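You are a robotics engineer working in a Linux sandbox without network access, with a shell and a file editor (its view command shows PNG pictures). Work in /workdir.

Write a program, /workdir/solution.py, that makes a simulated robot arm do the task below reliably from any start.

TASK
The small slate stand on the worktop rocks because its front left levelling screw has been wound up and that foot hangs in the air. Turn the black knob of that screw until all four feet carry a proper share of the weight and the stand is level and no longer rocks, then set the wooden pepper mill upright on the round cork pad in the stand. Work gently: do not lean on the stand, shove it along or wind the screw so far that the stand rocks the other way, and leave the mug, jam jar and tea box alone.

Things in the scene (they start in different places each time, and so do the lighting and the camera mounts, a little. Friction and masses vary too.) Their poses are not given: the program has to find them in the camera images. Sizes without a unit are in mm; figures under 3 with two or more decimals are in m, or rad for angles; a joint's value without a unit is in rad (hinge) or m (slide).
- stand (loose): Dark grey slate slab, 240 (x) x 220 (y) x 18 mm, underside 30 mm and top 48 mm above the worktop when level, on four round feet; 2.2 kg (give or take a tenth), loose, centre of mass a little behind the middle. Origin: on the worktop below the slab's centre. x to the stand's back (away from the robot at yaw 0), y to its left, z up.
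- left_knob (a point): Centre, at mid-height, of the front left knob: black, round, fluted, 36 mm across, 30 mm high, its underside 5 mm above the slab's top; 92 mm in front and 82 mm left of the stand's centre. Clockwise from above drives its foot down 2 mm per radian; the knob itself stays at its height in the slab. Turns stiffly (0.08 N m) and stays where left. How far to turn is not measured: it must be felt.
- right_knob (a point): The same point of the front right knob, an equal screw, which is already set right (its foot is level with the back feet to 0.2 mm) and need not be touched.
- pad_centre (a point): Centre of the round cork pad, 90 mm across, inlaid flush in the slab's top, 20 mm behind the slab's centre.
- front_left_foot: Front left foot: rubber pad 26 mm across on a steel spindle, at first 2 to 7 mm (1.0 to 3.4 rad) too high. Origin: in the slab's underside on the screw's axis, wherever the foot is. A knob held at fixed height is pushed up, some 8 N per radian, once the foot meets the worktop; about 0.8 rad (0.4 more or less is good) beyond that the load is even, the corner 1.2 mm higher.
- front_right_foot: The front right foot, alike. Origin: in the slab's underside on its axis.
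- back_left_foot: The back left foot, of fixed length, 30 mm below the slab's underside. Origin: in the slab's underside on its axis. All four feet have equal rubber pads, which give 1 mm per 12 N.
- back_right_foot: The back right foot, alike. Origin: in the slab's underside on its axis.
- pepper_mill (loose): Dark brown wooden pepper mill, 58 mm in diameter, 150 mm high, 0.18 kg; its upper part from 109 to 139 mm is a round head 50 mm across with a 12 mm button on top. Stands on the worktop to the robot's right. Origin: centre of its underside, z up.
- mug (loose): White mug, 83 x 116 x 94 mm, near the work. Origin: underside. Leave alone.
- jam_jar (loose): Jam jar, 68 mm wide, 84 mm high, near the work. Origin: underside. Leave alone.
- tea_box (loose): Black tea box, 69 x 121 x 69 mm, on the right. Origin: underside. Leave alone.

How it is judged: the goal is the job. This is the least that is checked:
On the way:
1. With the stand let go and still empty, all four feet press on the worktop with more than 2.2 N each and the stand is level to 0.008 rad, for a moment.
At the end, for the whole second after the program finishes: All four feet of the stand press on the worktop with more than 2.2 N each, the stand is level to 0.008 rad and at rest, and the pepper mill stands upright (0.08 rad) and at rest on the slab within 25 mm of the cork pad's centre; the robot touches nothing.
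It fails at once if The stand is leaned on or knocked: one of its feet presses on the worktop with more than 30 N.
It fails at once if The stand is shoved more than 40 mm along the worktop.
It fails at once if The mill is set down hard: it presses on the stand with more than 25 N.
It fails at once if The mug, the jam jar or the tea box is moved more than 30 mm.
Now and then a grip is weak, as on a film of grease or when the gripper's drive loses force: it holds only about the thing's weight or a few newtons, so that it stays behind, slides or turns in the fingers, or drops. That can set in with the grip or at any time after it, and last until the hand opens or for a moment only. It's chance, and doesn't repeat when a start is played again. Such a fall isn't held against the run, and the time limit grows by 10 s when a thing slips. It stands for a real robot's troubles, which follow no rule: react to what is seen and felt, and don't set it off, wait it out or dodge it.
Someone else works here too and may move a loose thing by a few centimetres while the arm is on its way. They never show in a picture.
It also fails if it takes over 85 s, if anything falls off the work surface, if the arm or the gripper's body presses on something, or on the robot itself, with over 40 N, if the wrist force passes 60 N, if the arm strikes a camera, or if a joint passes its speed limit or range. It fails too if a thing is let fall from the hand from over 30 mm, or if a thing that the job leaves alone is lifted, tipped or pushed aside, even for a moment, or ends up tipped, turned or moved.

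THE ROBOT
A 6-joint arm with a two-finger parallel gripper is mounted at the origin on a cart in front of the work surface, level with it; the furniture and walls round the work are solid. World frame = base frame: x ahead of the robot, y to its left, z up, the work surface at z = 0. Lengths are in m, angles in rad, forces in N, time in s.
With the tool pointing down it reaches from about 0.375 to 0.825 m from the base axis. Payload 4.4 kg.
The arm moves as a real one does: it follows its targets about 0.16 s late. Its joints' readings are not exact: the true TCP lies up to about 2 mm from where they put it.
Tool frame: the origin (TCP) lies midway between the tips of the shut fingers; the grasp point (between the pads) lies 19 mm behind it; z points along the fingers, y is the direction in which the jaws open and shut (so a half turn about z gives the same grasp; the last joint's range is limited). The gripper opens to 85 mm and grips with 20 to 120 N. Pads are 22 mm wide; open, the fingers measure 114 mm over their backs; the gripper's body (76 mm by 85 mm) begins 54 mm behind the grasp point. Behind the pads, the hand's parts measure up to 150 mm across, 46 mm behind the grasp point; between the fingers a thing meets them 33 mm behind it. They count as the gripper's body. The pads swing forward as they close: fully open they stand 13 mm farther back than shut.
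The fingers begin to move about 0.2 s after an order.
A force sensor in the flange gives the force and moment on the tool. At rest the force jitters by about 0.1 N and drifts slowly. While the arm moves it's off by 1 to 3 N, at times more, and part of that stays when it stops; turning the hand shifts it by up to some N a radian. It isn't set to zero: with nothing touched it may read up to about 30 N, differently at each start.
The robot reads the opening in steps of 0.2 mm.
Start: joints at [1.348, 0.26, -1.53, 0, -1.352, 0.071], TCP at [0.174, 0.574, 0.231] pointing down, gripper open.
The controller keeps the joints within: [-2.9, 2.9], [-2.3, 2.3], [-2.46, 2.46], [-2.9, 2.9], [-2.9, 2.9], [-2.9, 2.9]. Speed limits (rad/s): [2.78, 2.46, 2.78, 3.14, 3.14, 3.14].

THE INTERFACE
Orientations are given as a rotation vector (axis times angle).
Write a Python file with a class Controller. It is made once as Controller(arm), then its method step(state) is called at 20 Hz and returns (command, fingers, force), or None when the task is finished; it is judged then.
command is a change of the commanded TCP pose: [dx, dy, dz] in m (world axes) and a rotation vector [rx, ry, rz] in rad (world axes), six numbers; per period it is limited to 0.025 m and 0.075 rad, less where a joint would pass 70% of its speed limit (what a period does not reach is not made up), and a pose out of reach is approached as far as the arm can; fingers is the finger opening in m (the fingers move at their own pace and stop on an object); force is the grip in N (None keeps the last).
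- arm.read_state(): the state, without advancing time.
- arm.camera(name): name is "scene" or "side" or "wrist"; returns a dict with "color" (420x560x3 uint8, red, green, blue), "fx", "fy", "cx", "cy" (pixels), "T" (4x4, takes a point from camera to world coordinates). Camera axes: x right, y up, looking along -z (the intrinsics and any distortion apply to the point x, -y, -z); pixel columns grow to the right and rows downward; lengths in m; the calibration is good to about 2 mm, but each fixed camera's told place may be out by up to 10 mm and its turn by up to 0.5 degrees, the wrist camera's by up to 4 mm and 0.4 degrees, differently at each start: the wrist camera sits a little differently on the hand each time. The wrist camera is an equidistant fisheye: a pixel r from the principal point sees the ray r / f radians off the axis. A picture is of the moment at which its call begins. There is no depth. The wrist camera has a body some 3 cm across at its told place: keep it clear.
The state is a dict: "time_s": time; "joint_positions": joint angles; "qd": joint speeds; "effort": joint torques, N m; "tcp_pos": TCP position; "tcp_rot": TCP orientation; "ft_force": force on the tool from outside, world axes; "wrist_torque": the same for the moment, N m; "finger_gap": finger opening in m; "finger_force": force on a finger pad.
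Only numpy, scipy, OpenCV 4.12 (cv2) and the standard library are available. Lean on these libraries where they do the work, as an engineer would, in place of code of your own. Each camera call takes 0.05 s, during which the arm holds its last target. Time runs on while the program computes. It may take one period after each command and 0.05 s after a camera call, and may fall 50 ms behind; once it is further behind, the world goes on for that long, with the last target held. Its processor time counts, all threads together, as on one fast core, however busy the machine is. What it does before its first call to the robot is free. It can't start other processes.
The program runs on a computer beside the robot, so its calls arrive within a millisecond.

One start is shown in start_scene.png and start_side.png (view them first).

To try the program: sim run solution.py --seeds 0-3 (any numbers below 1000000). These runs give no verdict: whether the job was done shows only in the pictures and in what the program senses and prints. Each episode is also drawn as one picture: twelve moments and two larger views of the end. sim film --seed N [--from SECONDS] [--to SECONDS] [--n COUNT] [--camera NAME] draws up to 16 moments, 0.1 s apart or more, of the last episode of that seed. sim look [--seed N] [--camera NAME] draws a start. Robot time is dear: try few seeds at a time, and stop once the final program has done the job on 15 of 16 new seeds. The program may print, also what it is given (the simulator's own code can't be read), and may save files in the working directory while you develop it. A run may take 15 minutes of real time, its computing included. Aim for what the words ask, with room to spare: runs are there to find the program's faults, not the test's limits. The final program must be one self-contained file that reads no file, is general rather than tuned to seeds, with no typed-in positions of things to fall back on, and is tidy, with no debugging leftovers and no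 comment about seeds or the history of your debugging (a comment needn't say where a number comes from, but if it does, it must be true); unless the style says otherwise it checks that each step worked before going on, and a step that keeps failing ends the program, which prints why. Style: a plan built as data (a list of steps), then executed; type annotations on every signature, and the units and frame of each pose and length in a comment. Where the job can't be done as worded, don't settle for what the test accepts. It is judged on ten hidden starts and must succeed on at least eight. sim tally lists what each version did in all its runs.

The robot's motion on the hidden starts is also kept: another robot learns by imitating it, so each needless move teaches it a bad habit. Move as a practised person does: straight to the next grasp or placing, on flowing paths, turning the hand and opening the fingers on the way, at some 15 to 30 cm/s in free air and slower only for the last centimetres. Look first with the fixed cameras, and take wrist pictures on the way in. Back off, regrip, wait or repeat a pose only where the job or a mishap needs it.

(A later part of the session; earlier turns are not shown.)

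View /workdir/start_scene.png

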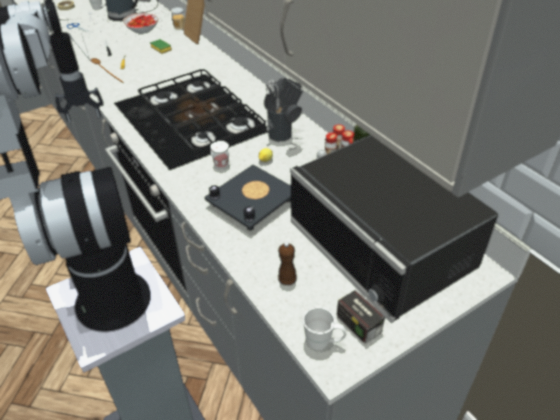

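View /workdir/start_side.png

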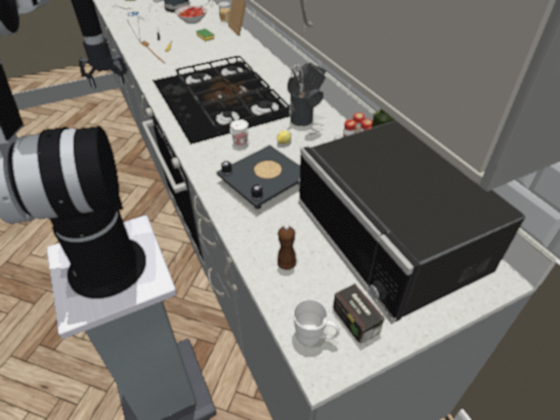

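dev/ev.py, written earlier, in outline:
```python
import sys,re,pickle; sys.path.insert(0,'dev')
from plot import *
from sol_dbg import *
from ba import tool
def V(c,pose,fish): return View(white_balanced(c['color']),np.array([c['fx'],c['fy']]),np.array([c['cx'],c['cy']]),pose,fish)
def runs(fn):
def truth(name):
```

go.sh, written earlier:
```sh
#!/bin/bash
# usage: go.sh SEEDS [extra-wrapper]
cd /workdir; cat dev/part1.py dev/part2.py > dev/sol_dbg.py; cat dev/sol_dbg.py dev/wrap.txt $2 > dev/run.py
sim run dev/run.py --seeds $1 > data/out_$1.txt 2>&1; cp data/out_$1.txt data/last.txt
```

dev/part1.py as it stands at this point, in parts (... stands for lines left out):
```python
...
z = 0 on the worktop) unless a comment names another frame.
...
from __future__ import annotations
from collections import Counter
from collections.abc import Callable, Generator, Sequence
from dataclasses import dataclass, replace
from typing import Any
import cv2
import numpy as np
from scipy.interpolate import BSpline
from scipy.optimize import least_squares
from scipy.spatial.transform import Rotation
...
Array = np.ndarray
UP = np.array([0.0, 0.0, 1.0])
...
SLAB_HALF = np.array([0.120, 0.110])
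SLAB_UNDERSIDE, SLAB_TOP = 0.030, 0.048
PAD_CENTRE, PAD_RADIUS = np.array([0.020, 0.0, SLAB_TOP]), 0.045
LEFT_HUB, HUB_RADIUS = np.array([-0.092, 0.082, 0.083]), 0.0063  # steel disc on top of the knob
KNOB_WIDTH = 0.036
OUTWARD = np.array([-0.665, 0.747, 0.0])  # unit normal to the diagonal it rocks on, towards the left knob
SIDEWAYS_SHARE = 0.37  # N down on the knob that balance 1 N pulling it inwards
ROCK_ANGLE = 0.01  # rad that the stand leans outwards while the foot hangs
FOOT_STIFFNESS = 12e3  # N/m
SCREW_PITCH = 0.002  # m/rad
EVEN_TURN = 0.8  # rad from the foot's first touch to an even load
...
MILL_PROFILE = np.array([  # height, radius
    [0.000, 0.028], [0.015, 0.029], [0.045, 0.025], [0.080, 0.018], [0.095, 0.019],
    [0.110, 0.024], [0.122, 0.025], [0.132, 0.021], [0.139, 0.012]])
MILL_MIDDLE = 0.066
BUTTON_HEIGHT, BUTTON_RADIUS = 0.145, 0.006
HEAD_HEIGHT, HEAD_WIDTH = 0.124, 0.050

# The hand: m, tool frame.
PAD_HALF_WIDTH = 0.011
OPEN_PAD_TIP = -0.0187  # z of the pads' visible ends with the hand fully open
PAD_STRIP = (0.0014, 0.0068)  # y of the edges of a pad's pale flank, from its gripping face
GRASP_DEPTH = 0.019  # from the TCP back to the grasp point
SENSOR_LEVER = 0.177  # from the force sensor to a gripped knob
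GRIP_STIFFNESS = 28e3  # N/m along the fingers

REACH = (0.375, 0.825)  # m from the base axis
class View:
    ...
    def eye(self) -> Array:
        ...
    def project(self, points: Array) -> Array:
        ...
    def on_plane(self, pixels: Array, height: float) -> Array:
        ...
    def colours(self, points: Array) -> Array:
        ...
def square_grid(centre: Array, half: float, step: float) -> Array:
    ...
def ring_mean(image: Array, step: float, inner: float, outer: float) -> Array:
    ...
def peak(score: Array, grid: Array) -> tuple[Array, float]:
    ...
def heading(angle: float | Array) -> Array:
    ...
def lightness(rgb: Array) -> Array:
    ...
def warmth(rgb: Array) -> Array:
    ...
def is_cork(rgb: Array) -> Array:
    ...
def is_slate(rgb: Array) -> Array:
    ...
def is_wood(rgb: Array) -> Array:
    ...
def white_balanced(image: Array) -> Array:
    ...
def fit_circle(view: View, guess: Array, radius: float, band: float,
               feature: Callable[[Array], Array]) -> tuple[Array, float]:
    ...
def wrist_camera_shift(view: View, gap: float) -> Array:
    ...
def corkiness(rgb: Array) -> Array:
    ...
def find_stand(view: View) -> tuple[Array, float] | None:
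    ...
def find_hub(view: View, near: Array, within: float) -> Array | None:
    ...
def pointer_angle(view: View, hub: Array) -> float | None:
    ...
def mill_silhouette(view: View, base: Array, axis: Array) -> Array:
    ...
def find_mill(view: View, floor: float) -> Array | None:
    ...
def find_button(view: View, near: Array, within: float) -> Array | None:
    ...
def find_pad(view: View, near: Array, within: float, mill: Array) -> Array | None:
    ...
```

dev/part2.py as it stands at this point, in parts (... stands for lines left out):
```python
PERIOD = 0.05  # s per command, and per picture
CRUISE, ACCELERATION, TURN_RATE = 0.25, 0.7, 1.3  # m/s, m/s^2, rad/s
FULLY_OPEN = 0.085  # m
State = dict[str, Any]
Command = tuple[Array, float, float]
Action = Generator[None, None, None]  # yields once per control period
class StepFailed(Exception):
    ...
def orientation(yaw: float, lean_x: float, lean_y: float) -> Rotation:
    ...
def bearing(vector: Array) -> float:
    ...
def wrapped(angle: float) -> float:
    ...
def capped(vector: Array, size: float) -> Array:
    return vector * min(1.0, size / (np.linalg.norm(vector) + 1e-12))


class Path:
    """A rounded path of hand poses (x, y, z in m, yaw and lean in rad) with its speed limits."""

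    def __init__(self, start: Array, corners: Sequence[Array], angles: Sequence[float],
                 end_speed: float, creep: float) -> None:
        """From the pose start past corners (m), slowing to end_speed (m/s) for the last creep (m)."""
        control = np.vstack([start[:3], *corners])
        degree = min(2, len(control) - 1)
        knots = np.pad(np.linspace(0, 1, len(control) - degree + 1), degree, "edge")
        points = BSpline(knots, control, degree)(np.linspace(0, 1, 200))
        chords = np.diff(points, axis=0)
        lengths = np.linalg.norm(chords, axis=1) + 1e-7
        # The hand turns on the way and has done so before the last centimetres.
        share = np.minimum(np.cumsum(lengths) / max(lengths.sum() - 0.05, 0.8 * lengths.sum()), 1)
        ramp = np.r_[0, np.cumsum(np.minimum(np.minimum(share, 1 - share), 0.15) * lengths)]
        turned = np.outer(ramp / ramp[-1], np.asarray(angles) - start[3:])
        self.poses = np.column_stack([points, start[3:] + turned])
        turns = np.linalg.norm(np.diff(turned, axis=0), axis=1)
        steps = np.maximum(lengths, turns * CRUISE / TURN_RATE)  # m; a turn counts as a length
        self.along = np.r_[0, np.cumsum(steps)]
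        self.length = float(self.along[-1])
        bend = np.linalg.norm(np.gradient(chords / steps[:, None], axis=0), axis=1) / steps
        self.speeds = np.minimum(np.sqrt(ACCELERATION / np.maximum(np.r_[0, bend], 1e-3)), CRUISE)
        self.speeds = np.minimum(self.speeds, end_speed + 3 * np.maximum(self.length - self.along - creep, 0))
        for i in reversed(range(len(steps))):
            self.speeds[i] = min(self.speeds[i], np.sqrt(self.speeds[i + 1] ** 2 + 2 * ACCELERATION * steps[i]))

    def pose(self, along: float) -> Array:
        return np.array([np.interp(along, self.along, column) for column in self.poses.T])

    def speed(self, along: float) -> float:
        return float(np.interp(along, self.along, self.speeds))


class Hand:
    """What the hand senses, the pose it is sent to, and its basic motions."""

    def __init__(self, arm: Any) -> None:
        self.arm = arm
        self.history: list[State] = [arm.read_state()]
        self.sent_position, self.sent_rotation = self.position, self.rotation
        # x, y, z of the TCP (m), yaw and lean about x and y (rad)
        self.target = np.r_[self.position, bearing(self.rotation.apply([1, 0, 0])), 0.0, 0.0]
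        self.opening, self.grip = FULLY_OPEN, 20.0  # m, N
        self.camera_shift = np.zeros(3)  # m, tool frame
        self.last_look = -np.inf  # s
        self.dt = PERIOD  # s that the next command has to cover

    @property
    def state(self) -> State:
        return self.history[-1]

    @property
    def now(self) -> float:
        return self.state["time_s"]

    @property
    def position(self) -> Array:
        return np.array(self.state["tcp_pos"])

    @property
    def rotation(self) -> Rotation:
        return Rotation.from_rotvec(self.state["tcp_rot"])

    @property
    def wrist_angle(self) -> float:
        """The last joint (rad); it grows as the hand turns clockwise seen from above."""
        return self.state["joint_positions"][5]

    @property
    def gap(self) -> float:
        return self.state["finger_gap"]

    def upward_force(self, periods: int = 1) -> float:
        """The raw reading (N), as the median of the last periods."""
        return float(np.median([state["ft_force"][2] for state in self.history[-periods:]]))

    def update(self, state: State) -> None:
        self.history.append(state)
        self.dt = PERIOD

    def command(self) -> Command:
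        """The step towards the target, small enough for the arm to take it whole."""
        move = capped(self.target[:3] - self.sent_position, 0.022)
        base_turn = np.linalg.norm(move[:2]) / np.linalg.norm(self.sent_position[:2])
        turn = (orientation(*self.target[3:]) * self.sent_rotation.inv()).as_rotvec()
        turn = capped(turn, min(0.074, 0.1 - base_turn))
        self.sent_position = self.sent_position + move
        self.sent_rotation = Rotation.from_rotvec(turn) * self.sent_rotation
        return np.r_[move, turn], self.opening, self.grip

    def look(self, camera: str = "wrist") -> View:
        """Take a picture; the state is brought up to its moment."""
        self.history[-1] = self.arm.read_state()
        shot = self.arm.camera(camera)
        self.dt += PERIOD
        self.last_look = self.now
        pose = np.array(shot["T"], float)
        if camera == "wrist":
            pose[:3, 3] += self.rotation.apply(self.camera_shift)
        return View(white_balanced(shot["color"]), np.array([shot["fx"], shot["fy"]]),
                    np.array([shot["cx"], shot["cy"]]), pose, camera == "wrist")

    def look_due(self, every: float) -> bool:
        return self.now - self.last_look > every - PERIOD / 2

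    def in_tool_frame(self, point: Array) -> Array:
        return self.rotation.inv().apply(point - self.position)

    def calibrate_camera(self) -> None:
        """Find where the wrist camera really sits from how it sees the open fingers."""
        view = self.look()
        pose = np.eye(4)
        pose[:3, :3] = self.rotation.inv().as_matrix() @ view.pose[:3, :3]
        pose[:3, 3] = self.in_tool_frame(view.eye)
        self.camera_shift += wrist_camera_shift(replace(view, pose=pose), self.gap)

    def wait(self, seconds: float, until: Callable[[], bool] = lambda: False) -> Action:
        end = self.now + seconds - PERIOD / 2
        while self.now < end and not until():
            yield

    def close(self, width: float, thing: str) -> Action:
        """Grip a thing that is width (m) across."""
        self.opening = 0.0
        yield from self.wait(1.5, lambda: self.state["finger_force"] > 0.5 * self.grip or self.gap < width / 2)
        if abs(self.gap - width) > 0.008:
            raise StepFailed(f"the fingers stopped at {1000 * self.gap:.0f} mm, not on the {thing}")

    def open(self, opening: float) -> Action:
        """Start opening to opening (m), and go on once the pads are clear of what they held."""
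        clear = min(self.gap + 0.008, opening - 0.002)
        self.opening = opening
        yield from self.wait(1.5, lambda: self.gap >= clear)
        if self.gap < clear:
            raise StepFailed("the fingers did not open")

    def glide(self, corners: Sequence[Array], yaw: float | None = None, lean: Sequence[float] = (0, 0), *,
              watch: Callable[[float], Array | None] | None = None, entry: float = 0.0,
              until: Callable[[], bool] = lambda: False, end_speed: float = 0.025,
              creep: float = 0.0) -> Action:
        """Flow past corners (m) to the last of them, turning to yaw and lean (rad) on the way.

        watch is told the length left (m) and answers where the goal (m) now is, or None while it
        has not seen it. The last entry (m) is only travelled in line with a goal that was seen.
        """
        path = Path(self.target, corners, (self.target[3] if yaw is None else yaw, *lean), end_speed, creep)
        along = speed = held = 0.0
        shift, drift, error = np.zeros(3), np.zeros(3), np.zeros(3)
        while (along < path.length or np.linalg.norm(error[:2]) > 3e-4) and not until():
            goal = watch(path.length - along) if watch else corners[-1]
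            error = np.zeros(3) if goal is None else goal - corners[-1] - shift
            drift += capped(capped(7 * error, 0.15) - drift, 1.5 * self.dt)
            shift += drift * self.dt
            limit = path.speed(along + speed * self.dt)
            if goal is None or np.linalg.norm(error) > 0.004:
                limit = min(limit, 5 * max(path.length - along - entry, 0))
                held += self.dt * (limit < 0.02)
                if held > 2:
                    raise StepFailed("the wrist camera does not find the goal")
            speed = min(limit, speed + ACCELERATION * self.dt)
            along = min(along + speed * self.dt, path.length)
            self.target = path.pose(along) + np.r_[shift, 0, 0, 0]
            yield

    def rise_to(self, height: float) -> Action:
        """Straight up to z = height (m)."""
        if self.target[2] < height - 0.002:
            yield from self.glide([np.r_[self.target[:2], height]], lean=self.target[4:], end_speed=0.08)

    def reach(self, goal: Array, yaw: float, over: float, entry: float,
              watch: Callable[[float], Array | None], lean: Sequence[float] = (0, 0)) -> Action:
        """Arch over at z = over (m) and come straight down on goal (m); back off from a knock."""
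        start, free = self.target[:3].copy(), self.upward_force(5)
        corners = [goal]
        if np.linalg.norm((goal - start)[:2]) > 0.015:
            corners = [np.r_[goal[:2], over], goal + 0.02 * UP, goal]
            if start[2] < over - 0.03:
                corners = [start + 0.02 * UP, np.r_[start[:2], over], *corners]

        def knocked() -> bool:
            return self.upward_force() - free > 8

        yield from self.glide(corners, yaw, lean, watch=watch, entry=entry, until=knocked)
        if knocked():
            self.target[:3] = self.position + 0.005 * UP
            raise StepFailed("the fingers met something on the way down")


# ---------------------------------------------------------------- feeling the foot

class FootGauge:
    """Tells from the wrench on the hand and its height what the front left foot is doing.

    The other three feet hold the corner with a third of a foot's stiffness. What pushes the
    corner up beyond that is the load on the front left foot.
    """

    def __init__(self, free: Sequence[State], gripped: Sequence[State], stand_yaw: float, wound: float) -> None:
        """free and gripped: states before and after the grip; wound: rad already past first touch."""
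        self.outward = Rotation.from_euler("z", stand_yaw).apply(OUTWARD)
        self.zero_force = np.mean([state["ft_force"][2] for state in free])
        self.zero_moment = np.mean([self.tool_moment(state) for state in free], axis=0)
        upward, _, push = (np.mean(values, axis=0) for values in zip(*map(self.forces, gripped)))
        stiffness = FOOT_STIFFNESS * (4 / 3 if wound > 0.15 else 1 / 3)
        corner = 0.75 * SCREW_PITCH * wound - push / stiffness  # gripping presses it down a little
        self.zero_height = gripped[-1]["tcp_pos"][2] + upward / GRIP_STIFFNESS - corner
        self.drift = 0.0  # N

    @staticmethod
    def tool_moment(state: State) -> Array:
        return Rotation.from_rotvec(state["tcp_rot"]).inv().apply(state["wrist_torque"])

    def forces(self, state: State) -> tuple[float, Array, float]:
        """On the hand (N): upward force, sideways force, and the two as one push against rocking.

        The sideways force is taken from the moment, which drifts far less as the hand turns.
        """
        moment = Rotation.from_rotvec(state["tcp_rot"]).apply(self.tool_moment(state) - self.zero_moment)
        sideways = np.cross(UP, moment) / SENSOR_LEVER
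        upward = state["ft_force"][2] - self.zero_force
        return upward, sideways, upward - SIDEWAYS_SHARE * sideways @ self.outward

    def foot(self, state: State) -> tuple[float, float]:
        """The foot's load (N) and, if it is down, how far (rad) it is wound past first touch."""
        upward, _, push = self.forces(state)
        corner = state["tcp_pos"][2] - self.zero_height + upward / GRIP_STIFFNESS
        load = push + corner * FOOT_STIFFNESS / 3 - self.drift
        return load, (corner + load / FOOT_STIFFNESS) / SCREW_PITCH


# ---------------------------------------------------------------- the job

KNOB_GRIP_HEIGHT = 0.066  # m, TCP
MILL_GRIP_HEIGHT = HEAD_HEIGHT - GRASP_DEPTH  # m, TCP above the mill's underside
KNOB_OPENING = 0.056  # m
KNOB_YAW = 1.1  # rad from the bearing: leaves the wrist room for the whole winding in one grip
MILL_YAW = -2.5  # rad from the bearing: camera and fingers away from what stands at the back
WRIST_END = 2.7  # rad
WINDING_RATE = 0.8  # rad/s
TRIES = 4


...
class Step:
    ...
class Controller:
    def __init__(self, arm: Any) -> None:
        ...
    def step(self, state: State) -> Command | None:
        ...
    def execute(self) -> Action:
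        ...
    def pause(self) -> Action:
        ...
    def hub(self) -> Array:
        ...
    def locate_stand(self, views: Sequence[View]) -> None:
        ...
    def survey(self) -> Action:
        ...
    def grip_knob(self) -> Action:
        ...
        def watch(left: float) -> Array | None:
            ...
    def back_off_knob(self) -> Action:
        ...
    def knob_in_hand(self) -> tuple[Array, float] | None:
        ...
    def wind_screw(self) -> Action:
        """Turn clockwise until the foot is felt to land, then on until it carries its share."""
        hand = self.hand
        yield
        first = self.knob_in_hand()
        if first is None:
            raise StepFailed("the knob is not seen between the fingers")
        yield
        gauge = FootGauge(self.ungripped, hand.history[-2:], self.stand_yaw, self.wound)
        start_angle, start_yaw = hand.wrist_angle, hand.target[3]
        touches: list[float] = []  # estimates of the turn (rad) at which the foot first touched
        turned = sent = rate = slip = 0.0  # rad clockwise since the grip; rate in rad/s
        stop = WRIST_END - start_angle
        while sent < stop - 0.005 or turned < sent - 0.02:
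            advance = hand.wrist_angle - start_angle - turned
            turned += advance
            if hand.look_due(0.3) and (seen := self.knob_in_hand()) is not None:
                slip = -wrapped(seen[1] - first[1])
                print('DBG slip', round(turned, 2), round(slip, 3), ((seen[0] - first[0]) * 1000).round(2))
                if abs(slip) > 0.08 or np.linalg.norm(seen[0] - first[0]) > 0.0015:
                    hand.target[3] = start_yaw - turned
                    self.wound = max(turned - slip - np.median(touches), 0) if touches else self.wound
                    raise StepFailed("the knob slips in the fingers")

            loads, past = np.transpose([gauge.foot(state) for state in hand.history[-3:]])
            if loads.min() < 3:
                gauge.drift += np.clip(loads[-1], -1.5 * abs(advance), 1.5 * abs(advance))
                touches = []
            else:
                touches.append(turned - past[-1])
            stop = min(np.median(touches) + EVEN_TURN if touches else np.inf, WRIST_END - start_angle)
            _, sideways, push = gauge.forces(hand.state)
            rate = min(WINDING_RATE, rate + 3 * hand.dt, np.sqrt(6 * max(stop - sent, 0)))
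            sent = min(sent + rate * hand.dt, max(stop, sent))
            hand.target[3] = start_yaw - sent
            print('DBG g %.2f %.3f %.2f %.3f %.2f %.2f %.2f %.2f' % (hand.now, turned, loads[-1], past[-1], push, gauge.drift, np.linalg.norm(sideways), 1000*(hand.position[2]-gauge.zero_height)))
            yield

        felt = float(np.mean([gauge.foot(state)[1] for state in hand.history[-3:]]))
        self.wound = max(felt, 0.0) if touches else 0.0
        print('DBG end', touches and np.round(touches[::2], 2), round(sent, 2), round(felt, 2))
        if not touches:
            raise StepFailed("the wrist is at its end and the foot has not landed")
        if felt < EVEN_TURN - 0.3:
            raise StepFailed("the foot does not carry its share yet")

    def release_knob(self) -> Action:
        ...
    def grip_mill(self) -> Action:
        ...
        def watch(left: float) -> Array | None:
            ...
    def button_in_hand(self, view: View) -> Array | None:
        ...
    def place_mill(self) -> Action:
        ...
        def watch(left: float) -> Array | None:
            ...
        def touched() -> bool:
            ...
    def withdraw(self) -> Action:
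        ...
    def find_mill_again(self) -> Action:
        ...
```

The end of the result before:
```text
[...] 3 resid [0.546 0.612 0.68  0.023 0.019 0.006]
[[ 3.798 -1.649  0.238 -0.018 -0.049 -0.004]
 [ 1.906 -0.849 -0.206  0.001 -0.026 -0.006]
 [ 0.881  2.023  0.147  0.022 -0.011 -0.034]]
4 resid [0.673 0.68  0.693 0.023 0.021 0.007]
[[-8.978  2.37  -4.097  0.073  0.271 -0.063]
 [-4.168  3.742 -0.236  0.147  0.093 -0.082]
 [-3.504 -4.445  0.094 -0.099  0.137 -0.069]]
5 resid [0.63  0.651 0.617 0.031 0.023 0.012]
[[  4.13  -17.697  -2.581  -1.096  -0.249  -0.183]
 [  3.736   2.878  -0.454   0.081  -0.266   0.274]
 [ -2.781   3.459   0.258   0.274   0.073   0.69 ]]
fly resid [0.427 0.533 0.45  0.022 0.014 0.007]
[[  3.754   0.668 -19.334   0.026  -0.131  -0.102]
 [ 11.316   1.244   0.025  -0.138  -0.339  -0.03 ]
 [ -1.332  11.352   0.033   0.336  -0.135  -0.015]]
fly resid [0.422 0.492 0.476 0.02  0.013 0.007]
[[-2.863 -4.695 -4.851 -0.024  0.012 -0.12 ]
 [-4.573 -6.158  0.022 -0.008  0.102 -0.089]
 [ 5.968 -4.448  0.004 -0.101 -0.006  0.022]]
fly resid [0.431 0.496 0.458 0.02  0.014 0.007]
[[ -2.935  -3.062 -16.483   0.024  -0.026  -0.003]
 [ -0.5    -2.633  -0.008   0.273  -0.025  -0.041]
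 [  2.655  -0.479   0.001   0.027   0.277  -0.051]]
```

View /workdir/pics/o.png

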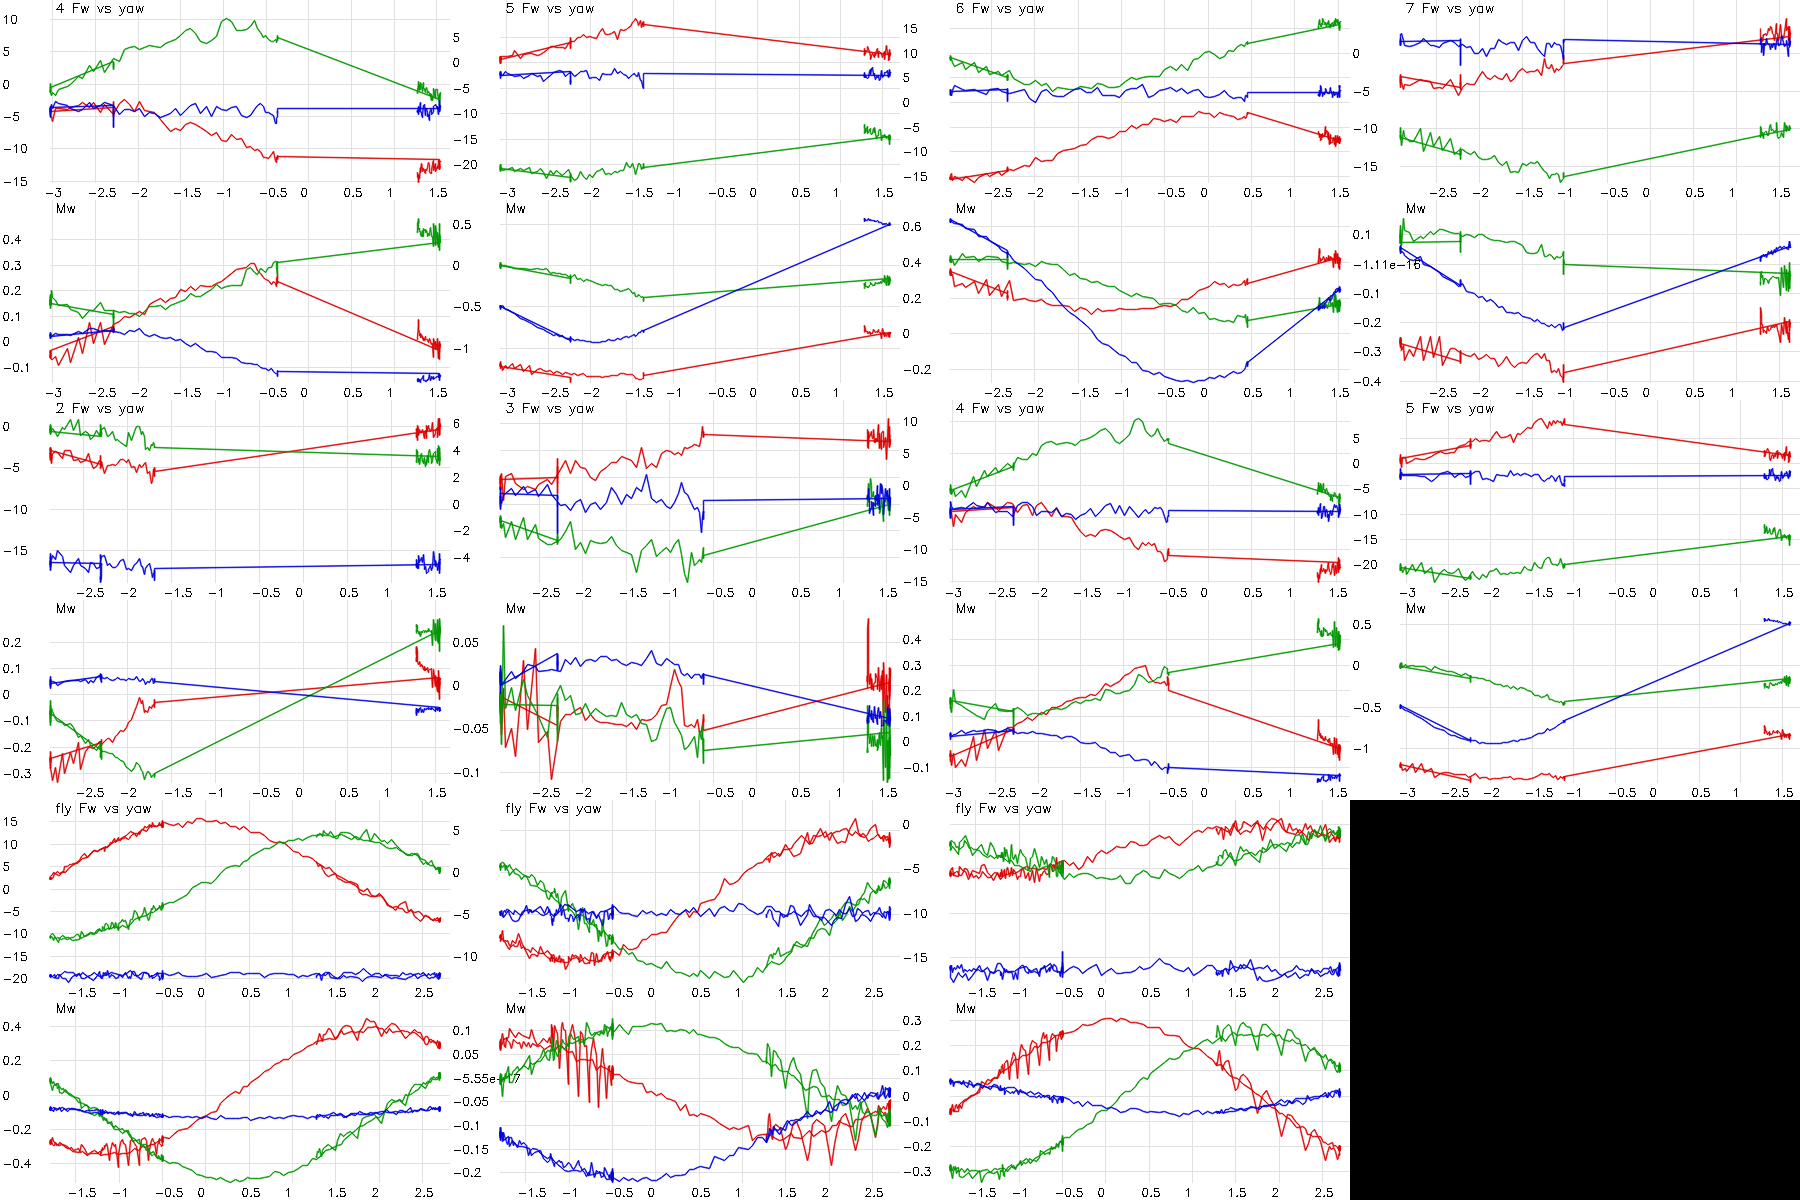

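```bash
cd /workdir; cat > dev/ecc.py <<'E'
import sys; sys.path.insert(0,'dev')
from ev import *
for fn in sys.argv[1:]:
  for seed,blk,name in runs(fn):
    d=load(name+'.log'); r=R.from_rotvec(d['tcp_rot']); m=np.convolve(d['finger_force'],np.ones(5),'same')<.1; Rm=r.as_matrix()
    A=np.concatenate([np.tile(np.eye(2),(len(Rm),1,1)),Rm[:,:2,:2]],2); c=np.linalg.lstsq(A[m].reshape(-1,4),d['wrist_torque'][m,:2].ravel(),rcond=None)[0]
    M=np.c_[d['wrist_torque'][:,:2]-A@c,np.zeros(len(Rm))]; lat=np.cross(UP,M)/.177
    i0=np.argmax(d['finger_force']>5); i1=i0+np.argmax(d['finger_force'][i0:]<5); ph=d['joint_positions'][:,5]-d['joint_positions'][i0,5]
    k=np.arange(i0+3,i1); k=k[(ph[k]<max(ph[i1]-.8,.3))&(ph[k]<1.2)]
    B=-(Rm[k,:2,:2]-Rm[i0,:2,:2]); e=np.linalg.lstsq(B.reshape(-1,2),(lat[k]-lat[i0+3])[:,:2].ravel(),rcond=None)[0]
    P=pickle.load(open(name+'.pic','rb')); n,s,c=P[0]; sh=wrist_camera_shift(V(c,np.linalg.inv(tool(s))@c['T'],True),s['finger_gap'])
    p=[p for p in P if p[1]['finger_force']>5][0]; T=p[2]['T'].copy(); T[:3,3]+=tool(p[1])[:3,:3]@sh; h=find_hub(V(p[2],T,True),np.r_[p[1]['tcp_pos'][:2],.083],.01)
    print(seed,'K*ecc',e,'F0 tool',r[i0].inv().apply(lat[i0+3])[:2],'hub in hand',(np.linalg.inv(tool(p[1]))@np.r_[h,1])[:2]*1000,'shift',sh*1000,'maxlat',np.linalg.norm(lat[i0:i1],axis=1).max().round(1))
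E
python3 dev/ecc.py data/B.txt data/A.txt data/out_0-1.txt 2>&1 | head -8
```

```text
4 K*ecc [7.666 1.795] F0 tool [0.421 0.729] hub in hand [-0.166 -0.051] shift [-1.5 -0.7 -4.8] maxlat 12.5
5 K*ecc [13.225  3.792] F0 tool [ 1.75  -5.218] hub in hand [-0.213  0.291] shift [-3.  -1.4 -4.9] maxlat 21.6
6 K*ecc [15.389  2.774] F0 tool [0.305 0.806] hub in hand [-0.175  0.079] shift [-0.6 -1.9  0.6] maxlat 15.7
7 K*ecc [7.23  1.872] F0 tool [ 1.254 -0.312] hub in hand [-0.176  0.009] shift [-0.8  0.5 -0.5] maxlat 12.4
2 K*ecc [11.955  9.335] F0 tool [-3.376 -0.212] hub in hand [-0.138  0.283] shift [ 2.6 -1.  -3.7] maxlat 19.7
3 K*ecc [10.637  1.234] F0 tool [-2.046  1.967] hub in hand [ 0.    -0.035] shift [-0.9 -0.8 -0.4] maxlat 13.6
4 K*ecc [6.703 1.57 ] F0 tool [-0.895  2.104] hub in hand [-0.026 -0.065] shift [-1.5 -0.7 -4.8] maxlat 9.1
5 K*ecc [12.323 10.561] F0 tool [-1.932 -2.637] hub in hand [0.082 0.247] shift [-3.  -1.4 -4.9] maxlat 21.4
```

```bash
cd /workdir; python3 - <<'E'
s=open('dev/part1.py').read()
s=s.replace("OPEN_PAD_TIP = -0.0187","OPEN_PAD_TIP = -0.0196")
open('dev/part1.py','w').write(s)
s=open('dev/part2.py').read()
def rep(a,b,n=1):
    global s
    assert s.count(a)>=1,a
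    s=s.replace(a,b)
a=s.index("    def __init__(self, free: Sequence[State]"); b=s.index("        upward, _, push = (np.mean")
s=s[:a]+'''    def __init__(self, idle: Sequence[State], free: Sequence[State], gripped: Sequence[State],
                 stand_yaw: float, wound: float) -> None:
        """Zero the gauge.

        idle and free are states at rest with nothing touched: at another yaw, and just before the
        grip. gripped follow the grip. The screw is wound (rad) past first touch already.
        """
        self.outward = Rotation.from_euler("z", stand_yaw).apply(OUTWARD)
        self.zero_force = np.mean([state["ft_force"][2] for state in free])
        # The moment's offset has a part fixed in the world and a part that turns with the hand.
        (idle_yaw, idle_moment), (free_yaw, free_moment) = (
            np.mean([self.yaw_and_moment(state) for state in states], axis=0) for states in (idle, free))
        swing = free_yaw - idle_yaw
        self.turning_moment = (free_moment - idle_moment) * swing.conjugate() / (abs(swing) ** 2 + 0.01)
        self.fixed_moment = free_moment - self.turning_moment * free_yaw
'''+s[b:]
a=s.index("    @staticmethod\n    def tool_moment"); b=s.index("    def foot(")
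s=s[:a]+'''    @staticmethod
    def yaw_and_moment(state: State) -> tuple[complex, complex]:
        """The tool's x axis and the level part of the moment (N m), each as x + iy."""
        axis = Rotation.from_rotvec(state["tcp_rot"]).apply([1, 0, 0])
        return complex(*axis[:2]), complex(*state["wrist_torque"][:2])

    def forces(self, state: State) -> tuple[float, Array, float]:
        """On the hand (N): upward force, sideways force, and the two as one push against rocking.

        The sideways force is taken from the moment, which is the steadier reading.
        """
        yaw, moment = self.yaw_and_moment(state)
        moment -= self.fixed_moment + self.turning_moment * yaw
        sideways = np.array([-moment.imag, moment.real, 0]) / SENSOR_LEVER
        upward = state["ft_force"][2] - self.zero_force
        return upward, sideways, upward - SIDEWAYS_SHARE * sideways @ self.outward

'''+s[b:]
rep("FootGauge(self.ungripped,","FootGauge(hand.history[:3], self.ungripped,")
rep("KNOB_YAW = 1.1","KNOB_YAW = 1.7")
rep("end_speed + 3 * np.max","end_speed + 4 * np.max")
open('dev/part2.py','w').write(s)
E
cat > dev/x1.txt <<'E'

_C2 = Controller
class Controller(_C2):
    def place_mill(self):
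        hand = self.hand
        yield from hand.glide([hand.target[:3] + 0.004 * UP])
        yield from hand.wait(0.4)
        g0 = hand.gap
        for d in np.arange(-0.001, 0.0042, 0.0003):
            hand.opening = g0 + d
            yield from hand.wait(0.35)
            b = self.button_in_hand(hand.look())
            print('X', round(hand.opening*1000,2), round(hand.gap*1000,2), round(hand.state['finger_force'],2), None if b is None else (b*1000).round(1))
        self.plan[:] = self.plan[:5]
E
dev/go.sh 5-6 dev/x1.txt; cp data/last.txt data/C.txt; grep -E ' X |seed' data/C.txt; python3 dev/ecc.py data/C.txt; python3 dev/ev.py data/C.txt | grep -v ' X '
```

View /workdir/pics/o.png

```text
seed 5: ran (20.85 s)
    X 45.8 46.8 18.97 [  0.    1.1 -40. ]
    X 46.1 46.8 18.97 [  0.    1.1 -40. ]
    X 46.4 46.8 18.97 [ -0.    1.1 -40. ]
    X 46.7 46.8 18.97 [ -0.    1.1 -40. ]
    X 47.0 47.04 14.95 [  0.    1.1 -40. ]
    X 47.3 47.28 9.3 [  0.    1.1 -40. ]
    X 47.6 47.52 4.96 [ -0.    1.1 -40. ]
    X 47.9 48.0 2.13 [  0.2   1.3 -40. ]
    X 48.2 48.24 0.0 [  0.    0.8 -40. ]
    X 48.5 48.48 0.06 [  3.8   0.  -40. ]
    X 48.8 48.72 0.06 [  3.9  -0.1 -40. ]
    X 49.1 49.2 0.05 [  4.   -0.4 -40. ]
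    X 49.4 49.44 0.04 [  4.2  -0.5 -40. ]
    X 49.7 49.68 0.0 [  4.2  -0.5 -40. ]
    X 50.0 49.92 0.0 [  4.2  -0.5 -40. ]
    X 50.3 50.4 0.0 [  4.1  -0.5 -40. ]
    X 50.6 50.64 0.0 [  4.1  -0.5 -40. ]
    X 50.9 50.88 0.0 [  4.2  -0.5 -40. ]
seed 6: ran (19.0 s)
    X 47.0 48.0 18.12 [  0.7   0.1 -40. ]
    X 47.3 48.0 18.12 [  0.8   0.  -40. ]
    X 47.6 48.0 18.12 [  0.6   0.1 -40. ]
    X 47.9 48.0 18.12 [  0.7   0.1 -40. ]
    X 48.2 48.24 14.92 [  0.9   0.1 -40. ]
    X 48.5 48.48 10.44 [  0.8   0.1 -40. ]
    X 48.8 48.72 6.75 [  0.6   0.1 -40. ]
    X 49.1 49.2 3.85 [  0.9   0.1 -40. ]
    X 49.4 49.44 1.78 [  0.5   0.2 -40. ]
    X 49.7 49.68 0.57 [  2.1  -0.2 -40. ]
    X 50.0 49.92 0.07 [  6.7  -0.6 -40. ]
    X 50.3 50.4 0.07 [  6.5  -0.4 -40. ]
    X 50.6 50.64 0.06 [  6.4  -0.2 -40. ]
    X 50.9 50.88 0.01 [  6.3  -0.2 -40. ]
    X 51.2 51.12 0.0 [  6.3  -0.1 -40. ]
    X 51.5 51.6 0.0 [  6.2  -0.1 -40. ]
    X 51.8 51.84 0.0 [  6.2  -0.1 -40. ]
    X 52.1 52.08 0.0 [  6.2  -0.1 -40. ]
seed 5 drawn, picture: /workdir/pics/film_23_5.png
seed 6 drawn, picture: /workdir/pics/film_23_6.png
5 K*ecc [3.493 7.851] F0 tool [ 3.749 -9.344] hub in hand [-0.067  0.267] shift [-3.  -1.4 -5.8] maxlat 25.5
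6 K*ecc [8.179 1.281] F0 tool [ 8.603 -7.855] hub in hand [-0.662  0.003] shift [-0.6 -1.9 -0.4] maxlat 22.6
5  ran (20.85 s) over-wound L,R, yaw err [nan nan nan] turn 2.996 maxside 25.81 maxpush 14.67 |  {'wrist_N': 33.59, 'joint_speed': 0.38}
      DBG end [2.29 2.27 2.22 2.21 2.19 2.16 2.16 2.16 2.16] 3.01 0.82
6  ran (19.0 s) over-wound L,R, yaw err [nan nan nan] turn 1.019 maxside 22.62 maxpush 12.87 |  {'wrist_N': 27.3, 'joint_speed': 0.39}
      DBG end [0.21 0.2  0.23 0.23 0.26 0.25 0.25 0.23] 1.03 0.79
      2 run
```

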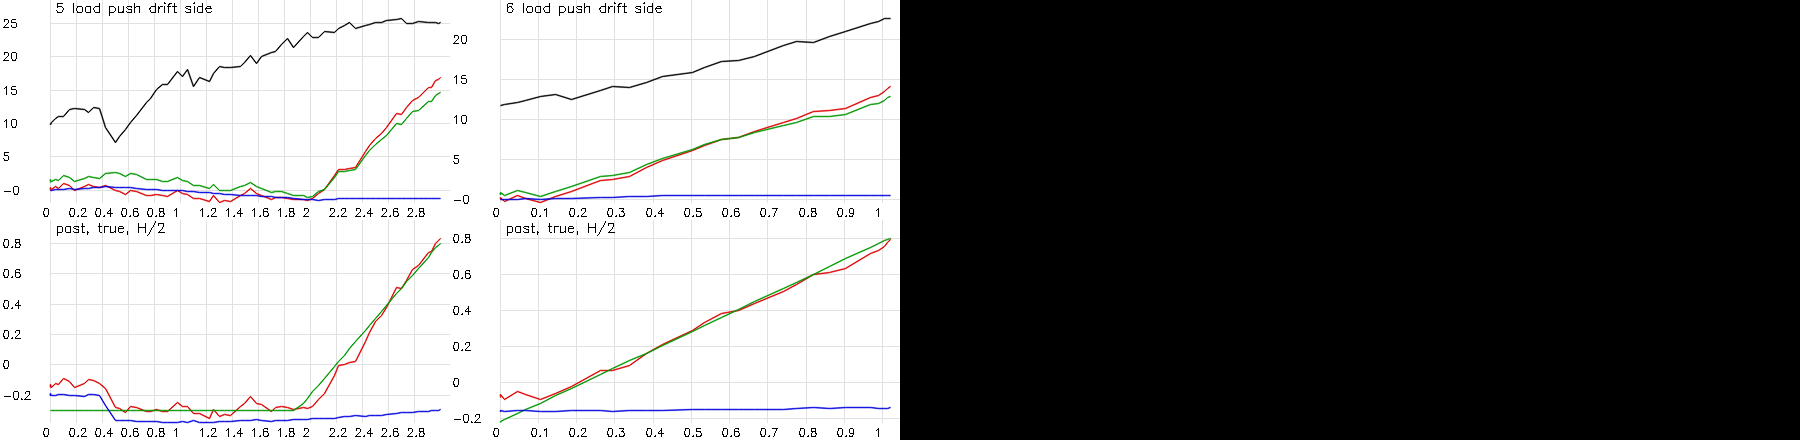

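```bash
cd /workdir; cat > dev/settle.py <<'E'
import sys; sys.path.insert(0,'dev')
from ev import *
for fn in sys.argv[1:]:
  for seed,blk,name in runs(fn):
    d=load(name+'.log'); i0=np.argmax(d['finger_force']>5); r=R.from_rotvec(d['tcp_rot']); print(seed)
    for i in list(range(i0-14,i0+5))+[i0+10,i0+20]:
        print('  %.2f'%d['time_s'][i],'tgt',(d['target'][i,:3]-d['target'][i0,:3])*1000,'pos',(d['tcp_pos'][i]-d['target'][i0,:3])*1000,'tilt',(r[i]*orientation(*d['target'][i0,3:]).inv()).as_rotvec()*1000,'gap %.1f f %.1f'%(d['finger_gap'][i]*1000,d['finger_force'][i]),(d['ft_force'][i]-d['ft_force'][i0-2]).round(1))
E
python3 dev/settle.py data/C.txt;  python3 dev/settle.py data/B.txt | sed -n 23,66p
```

```text
5
  2.55 tgt [-0.356  0.504 14.877] pos [ 1.836  3.596 49.131] tilt [ 8.579 -7.571 -4.265] gap 55.9 f 0.0 [ 0.1 -0.3  0.7]
  2.65 tgt [-0.362  0.502 11.315] pos [ 2.412  3.435 33.691] tilt [ 6.036 -5.034 -1.372] gap 55.9 f 0.0 [0.5 0.1 0.8]
  2.70 tgt [-0.24   0.309  7.139] pos [ 0.624  2.185 26.178] tilt [ 2.59  -0.099 -0.72 ] gap 55.9 f 0.0 [0.3 0.2 0.1]
  2.80 tgt [-0.222  0.281  4.879] pos [-1.522  0.652 14.794] tilt [-0.773  4.469 -0.102] gap 55.9 f 0.0 [ 0.3 -0.  -0.4]
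  2.85 tgt [-0.06   0.11   2.236] pos [-1.997  0.282 11.452] tilt [-1.464  5.27   0.128] gap 55.9 f 0.0 [-0.   0.1 -0.2]
  2.95 tgt [-0.036  0.085  0.803] pos [-0.867  0.9    7.942] tilt [0.386 1.913 0.62 ] gap 55.9 f 0.0 [0.6 0.1 0.1]
  3.00 tgt [0. 0. 0.] pos [-0.295  1.234  7.021] tilt [1.274 0.401 0.804] gap 55.9 f 0.0 [ 0.5 -0.7  0. ]
  3.10 tgt [0. 0. 0.] pos [0.637 1.782 5.072] tilt [ 2.735 -2.106  1.234] gap 55.9 f 0.0 [-0.1  0.3  0.3]
  3.15 tgt [0. 0. 0.] pos [0.578 1.657 3.903] tilt [ 2.588 -1.868  1.2  ] gap 55.9 f 0.0 [-0.2 -0.2  0.3]
  3.20 tgt [0. 0. 0.] pos [0.454 1.283 2.758] tilt [ 2.174 -1.249  0.864] gap 55.9 f 0.0 [ 0.3 -0.5  0.4]
  3.25 tgt [0. 0. 0.] pos [0.266 0.837 1.77 ] tilt [ 1.597 -0.405  0.46 ] gap 55.9 f 0.0 [-0.1  0.1  0.4]
  3.30 tgt [0. 0. 0.] pos [0.112 0.489 1.071] tilt [1.104 0.301 0.161] gap 55.9 f 0.0 [-0.1 -0.1  0.7]
  3.35 tgt [0. 0. 0.] pos [0.049 0.305 0.691] tilt [ 0.852  0.69  -0.033] gap 50.2 f 0.0 [0. 0. 0.]
  3.40 tgt [0. 0. 0.] pos [0.049 0.244 0.551] tilt [ 0.777  0.78  -0.117] gap 42.7 f 0.0 [-0.  -0.1 -0. ]
  3.45 tgt [0. 0. 0.] pos [-0.049  0.198  0.52 ] tilt [ 0.72   1.004 -0.212] gap 35.3 f 9.3 [-11.   -3.4   2.8]
  3.50 tgt [0. 0. 0.] pos [-0.036  0.204  0.52 ] tilt [ 0.7    0.972 -0.166] gap 35.0 f 22.1 [-8.9 -2.2  2.8]
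  3.55 tgt [0. 0. 0.] pos [-0.038  0.197  0.511] tilt [ 0.708  0.993 -0.192] gap 35.0 f 22.1 [-8.8 -2.3  2.8]
  3.65 tgt [0. 0. 0.] pos [-0.023  0.209  0.522] tilt [ 0.719  0.962 -0.174] gap 35.0 f 22.1 [-8.9 -2.   2.8]
  3.70 tgt [0. 0. 0.] pos [-0.018  0.207  0.534] tilt [ 0.714  0.946 -0.18 ] gap 35.0 f 22.1 [-8.9 -2.   2.9]
  4.05 tgt [0. 0. 0.] pos [-0.035  0.21   0.524] tilt [   1.255    0.146 -105.356] gap 35.0 f 22.2 [-8.6 -2.   3.8]
  4.65 tgt [0. 0. 0.] pos [-0.447 -0.039  0.181] tilt [   3.178   -3.116 -578.5  ] gap 35.0 f 22.3 [-5.9  4.7  4.8]
6
  2.65 tgt [-0.339  0.315 15.04 ] pos [ 1.805  3.073 49.055] tilt [ 8.078 -7.927 -4.878] gap 55.9 f 0.0 [ 0.  -0.4  1.7]
  2.75 tgt [-0.342  0.324 11.451] pos [ 1.969  2.526 33.557] tilt [ 5.416 -4.733 -1.817] gap 55.9 f 0.0 [ 0.2  0.  -0.4]
  2.80 tgt [-0.184  0.181  7.243] pos [ 0.105  1.411 26.265] tilt [ 2.407  0.314 -1.122] gap 55.9 f 0.0 [-0.3 -0.4 -0.1]
  2.90 tgt [-0.16   0.159  4.965] pos [-1.689  0.262 15.311] tilt [-0.262  4.335 -0.462] gap 55.9 f 0.0 [-0.6  0.1 -0.5]
  2.95 tgt [-0.045  0.073  2.302] pos [-2.007  0.031 12.026] tilt [-0.797  5.014 -0.237] gap 55.9 f 0.0 [-0.7  0.1 -0.6]
  3.05 tgt [-0.028  0.06   0.858] pos [-0.618  0.671  8.315] tilt [0.787 1.51  0.228] gap 55.9 f 0.0 [0.  0.5 0.3]
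  3.10 tgt [0. 0. 0.] pos [-0.076  0.927  7.18 ] tilt [1.391 0.202 0.417] gap 55.9 f 0.0 [-0.1  0.5  0.4]
  3.20 tgt [0. 0. 0.] pos [0.79  1.355 4.909] tilt [ 2.488 -2.05   0.728] gap 55.9 f 0.0 [0.4 0.6 0.6]
  3.25 tgt [0. 0. 0.] pos [0.654 1.274 3.68 ] tilt [ 2.288 -1.714  0.827] gap 55.9 f 0.0 [0.  0.5 0.4]
  3.30 tgt [0. 0. 0.] pos [0.411 1.13  2.548] tilt [ 1.91  -1.076  0.911] gap 55.9 f 0.0 [ 0.1 -0.1  0.2]
  3.35 tgt [0. 0. 0.] pos [0.114 0.968 1.619] tilt [ 1.469 -0.276  0.958] gap 55.9 f 0.0 [0.1 0.3 0.2]
  3.40 tgt [0. 0. 0.] pos [-0.101  0.847  1.005] tilt [1.112 0.353 1.011] gap 55.9 f 0.0 [-0.1  0.3  0.4]
  3.45 tgt [0. 0. 0.] pos [-0.17   0.802  0.709] tilt [0.945 0.621 1.026] gap 50.2 f 0.0 [0. 0. 0.]
  3.50 tgt [0. 0. 0.] pos [-0.176  0.789  0.613] tilt [0.887 0.654 1.06 ] gap 42.7 f 0.0 [0.2 0.  0.2]
  3.55 tgt [0. 0. 0.] pos [-0.198  0.738  0.609] tilt [0.907 0.747 0.888] gap 35.3 f 9.6 [-9.4 -2.7  3.7]
  3.60 tgt [0. 0. 0.] pos [-0.152  0.604  0.594] tilt [0.92  0.786 0.59 ] gap 35.0 f 22.1 [-8.9  1.7  4.1]
  3.65 tgt [0. 0. 0.] pos [-0.124  0.526  0.599] tilt [0.944 0.793 0.403] gap 35.0 f 22.1 [-9.8  3.1  4.3]
  3.75 tgt [0. 0. 0.] pos [-0.112  0.516  0.596] tilt [0.946 0.79  0.381] gap 35.0 f 22.1 [-10.    3.2   4.4]
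  3.80 tgt [0. 0. 0.] pos [-0.124  0.516  0.586] tilt [0.94  0.813 0.388] gap 35.0 f 22.1 [-10.2   3.6   4.5]
  4.15 tgt [0. 0. 0.] pos [-0.124  0.516  0.593] tilt [   1.543    0.03  -104.852] gap 35.0 f 22.2 [-10.1   3.6   4.4]
  4.75 tgt [0. 0. 0.] pos [-0.139  0.505  0.611] tilt [   4.222   -3.444 -577.96 ] gap 35.0 f 22.9 [-11.    3.   12.3]
5
  2.65 tgt [-0.063  0.464 14.762] pos [ 1.763  2.725 33.957] tilt [ 3.262 -1.676 -0.733] gap 55.9 f 0.0 [0.5 0.1 0.6]
  2.70 tgt [-0.075  0.305  9.904] pos [ 1.864  2.684 28.93 ] tilt [ 2.329 -0.669 -0.171] gap 55.9 f 0.0 [0.3 0.4 0.4]
  2.80 tgt [-0.077  0.281  7.533] pos [ 1.318  2.232 20.516] tilt [ 2.075 -0.724  0.29 ] gap 55.9 f 0.0 [0.4 0.2 0.1]
  2.85 tgt [-0.029  0.136  4.196] pos [ 0.533  1.692 17.398] tilt [ 1.583 -0.111  0.429] gap 55.9 f 0.0 [0.  0.2 0.1]
  2.95 tgt [-0.022  0.114  2.567] pos [ 0.337  1.498 12.675] tilt [ 2.43  -1.732  0.726] gap 55.9 f 0.0 [0.7 0.3 0.2]
  3.00 tgt [-0.003  0.015  0.068] pos [ 0.315  1.463 10.854] tilt [ 2.553 -1.997  0.828] gap 55.9 f 0.0 [ 0.5 -0.6  0.2]
  3.10 tgt [0. 0. 0.] pos [0.681 1.658 7.22 ] tilt [ 2.942 -2.781  1.112] gap 55.9 f 0.0 [-0.   0.5  0.4]
  3.15 tgt [0. 0. 0.] pos [0.522 1.557 5.389] tilt [ 2.519 -2.12   1.183] gap 55.9 f 0.0 [-0.1 -0.2  0.4]
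  3.20 tgt [0. 0. 0.] pos [0.382 1.452 3.591] tilt [ 2.162 -1.572  1.255] gap 55.9 f 0.0 [ 0.4 -0.2  0.6]
  3.25 tgt [0. 0. 0.] pos [0.114 1.047 1.983] tilt [ 1.49  -0.53   0.958] gap 55.9 f 0.0 [-0.1  0.3  0.5]
  3.30 tgt [0. 0. 0.] pos [-0.16   0.561  0.813] tilt [0.762 0.542 0.563] gap 55.9 f 0.0 [-0.1  0.1  0.8]
  3.35 tgt [0. 0. 0.] pos [-0.288  0.233  0.179] tilt [0.374 1.138 0.213] gap 55.9 f 0.0 [0.1 0.2 0.2]
  3.40 tgt [0. 0. 0.] pos [-0.253  0.105  0.016] tilt [ 0.342  1.154 -0.006] gap 50.2 f 0.0 [0. 0. 0.]
  3.45 tgt [0. 0. 0.] pos [-0.163  0.085  0.027] tilt [ 0.435  0.995 -0.098] gap 42.7 f 0.0 [ 0.  -0.1  0. ]
  3.50 tgt [0. 0. 0.] pos [-0.19   0.085  0.023] tilt [ 0.456  1.064 -0.156] gap 35.3 f 10.0 [-7.2  0.3  4.1]
  3.55 tgt [0. 0. 0.] pos [-0.19   0.089  0.008] tilt [ 0.472  1.054 -0.149] gap 35.0 f 21.9 [-4.6  1.6  1.9]
  3.60 tgt [0. 0. 0.] pos [-0.173  0.093  0.023] tilt [ 0.488  1.017 -0.148] gap 35.0 f 21.9 [-4.8  1.8  2. ]
  3.70 tgt [0. 0. 0.] pos [-0.184  0.087  0.008] tilt [ 0.463  1.042 -0.155] gap 35.0 f 21.9 [-4.6  1.9  2.1]
  3.75 tgt [0. 0. 0.] pos [-0.173  0.106  0.028] tilt [ 0.484  1.007 -0.122] gap 35.0 f 21.9 [-4.5  1.9  2.3]
  4.10 tgt [0. 0. 0.] pos [-0.198  0.1    0.01 ] tilt [   1.023    0.202 -107.227] gap 35.0 f 22.0 [-5.5  2.5  3. ]
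  4.70 tgt [0. 0. 0.] pos [-0.248  0.118 -0.   ] tilt [   3.458   -3.485 -580.719] gap 35.0 f 22.2 [-8.4  6.   3.9]
6
  2.75 tgt [-0.177  0.382 14.977] pos [-0.774  1.317 33.487] tilt [ 2.012  0.533 -0.938] gap 55.9 f 0.0 [-0.3 -0.3 -1. ]
  2.80 tgt [-0.062  0.201 10.074] pos [-2.359  0.372 26.51 ] tilt [-0.862  5.42  -0.326] gap 55.9 f 0.0 [-0.8 -0.6 -0.5]
  2.90 tgt [-0.045  0.173  7.681] pos [-2.525  0.13  17.124] tilt [-1.847  6.475  0.399] gap 55.9 f 0.0 [-0.7 -0.1 -0.7]
  2.95 tgt [0.023 0.078 4.313] pos [-2.22   0.253 14.539] tilt [-1.575  5.742  0.64 ] gap 55.9 f 0.0 [-0.9 -0.  -0.7]
  3.05 tgt [0.033 0.064 2.669] pos [-0.395  1.16  11.336] tilt [0.972 0.611 1.112] gap 55.9 f 0.0 [-0.2  0.3  0.2]
  3.10 tgt [0.004 0.008 0.17 ] pos [ 0.038  1.371 10.097] tilt [ 1.662 -0.789  1.285] gap 55.9 f 0.0 [-0.4  0.3  0.3]
  3.20 tgt [0. 0. 0.] pos [0.689 1.663 7.183] tilt [ 2.728 -2.888  1.49 ] gap 55.9 f 0.0 [0.1 0.6 0.5]
  3.25 tgt [0. 0. 0.] pos [0.587 1.376 5.539] tilt [ 2.487 -2.449  1.159] gap 55.9 f 0.0 [-0.3  0.3  0.3]
  3.30 tgt [0. 0. 0.] pos [0.541 1.055 3.851] tilt [ 2.216 -2.031  0.738] gap 55.9 f 0.0 [-0.2 -0.3  0. ]
  3.35 tgt [0. 0. 0.] pos [0.269 0.671 2.269] tilt [ 1.648 -1.     0.364] gap 55.9 f 0.0 [-0.1  0.3  0. ]
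  3.40 tgt [0. 0. 0.] pos [-0.083  0.324  1.056] tilt [0.986 0.222 0.122] gap 55.9 f 0.0 [-0.5  0.3  0.1]
  3.45 tgt [0. 0. 0.] pos [-0.286  0.125  0.332] tilt [ 0.557  0.998 -0.027] gap 55.9 f 0.0 [-0.3  0.  -0. ]
  3.50 tgt [0. 0. 0.] pos [-0.327  0.06   0.043] tilt [ 0.4    1.22  -0.058] gap 50.2 f 0.0 [0. 0. 0.]
  3.55 tgt [0. 0. 0.] pos [-0.249  0.094  0.046] tilt [ 0.495  1.031 -0.048] gap 42.7 f 0.0 [ 0.1 -0.1 -0.1]
  3.60 tgt [0. 0. 0.] pos [-0.132  0.108  0.065] tilt [ 0.544  0.763 -0.013] gap 35.3 f 9.6 [ 7.3 -0.8 -0.6]
  3.65 tgt [0. 0. 0.] pos [-0.034  0.133  0.067] tilt [0.606 0.465 0.056] gap 35.0 f 22.3 [0.8 0.2 0.6]
  3.70 tgt [0. 0. 0.] pos [-0.038  0.131  0.06 ] tilt [0.589 0.476 0.064] gap 35.0 f 22.3 [0.8 0.5 0.7]
  3.80 tgt [0. 0. 0.] pos [-0.04   0.135  0.053] tilt [0.596 0.483 0.075] gap 35.0 f 22.3 [0.6 0.4 0.7]
  3.85 tgt [0. 0. 0.] pos [-0.026  0.132  0.07 ] tilt [0.599 0.457 0.052] gap 35.0 f 22.3 [0.6 0.3 0.6]
  4.20 tgt [0. 0. 0.] pos [-0.047  0.136  0.056] tilt [   1.226   -0.317 -107.046] gap 35.0 f 22.4 [0.7 1.1 1.1]
  4.80 tgt [0. 0. 0.] pos [-0.079  0.163  0.071] tilt [   4.038   -3.825 -580.494] gap 35.0 f 23.1 [-2.6  2.   9.4]
```

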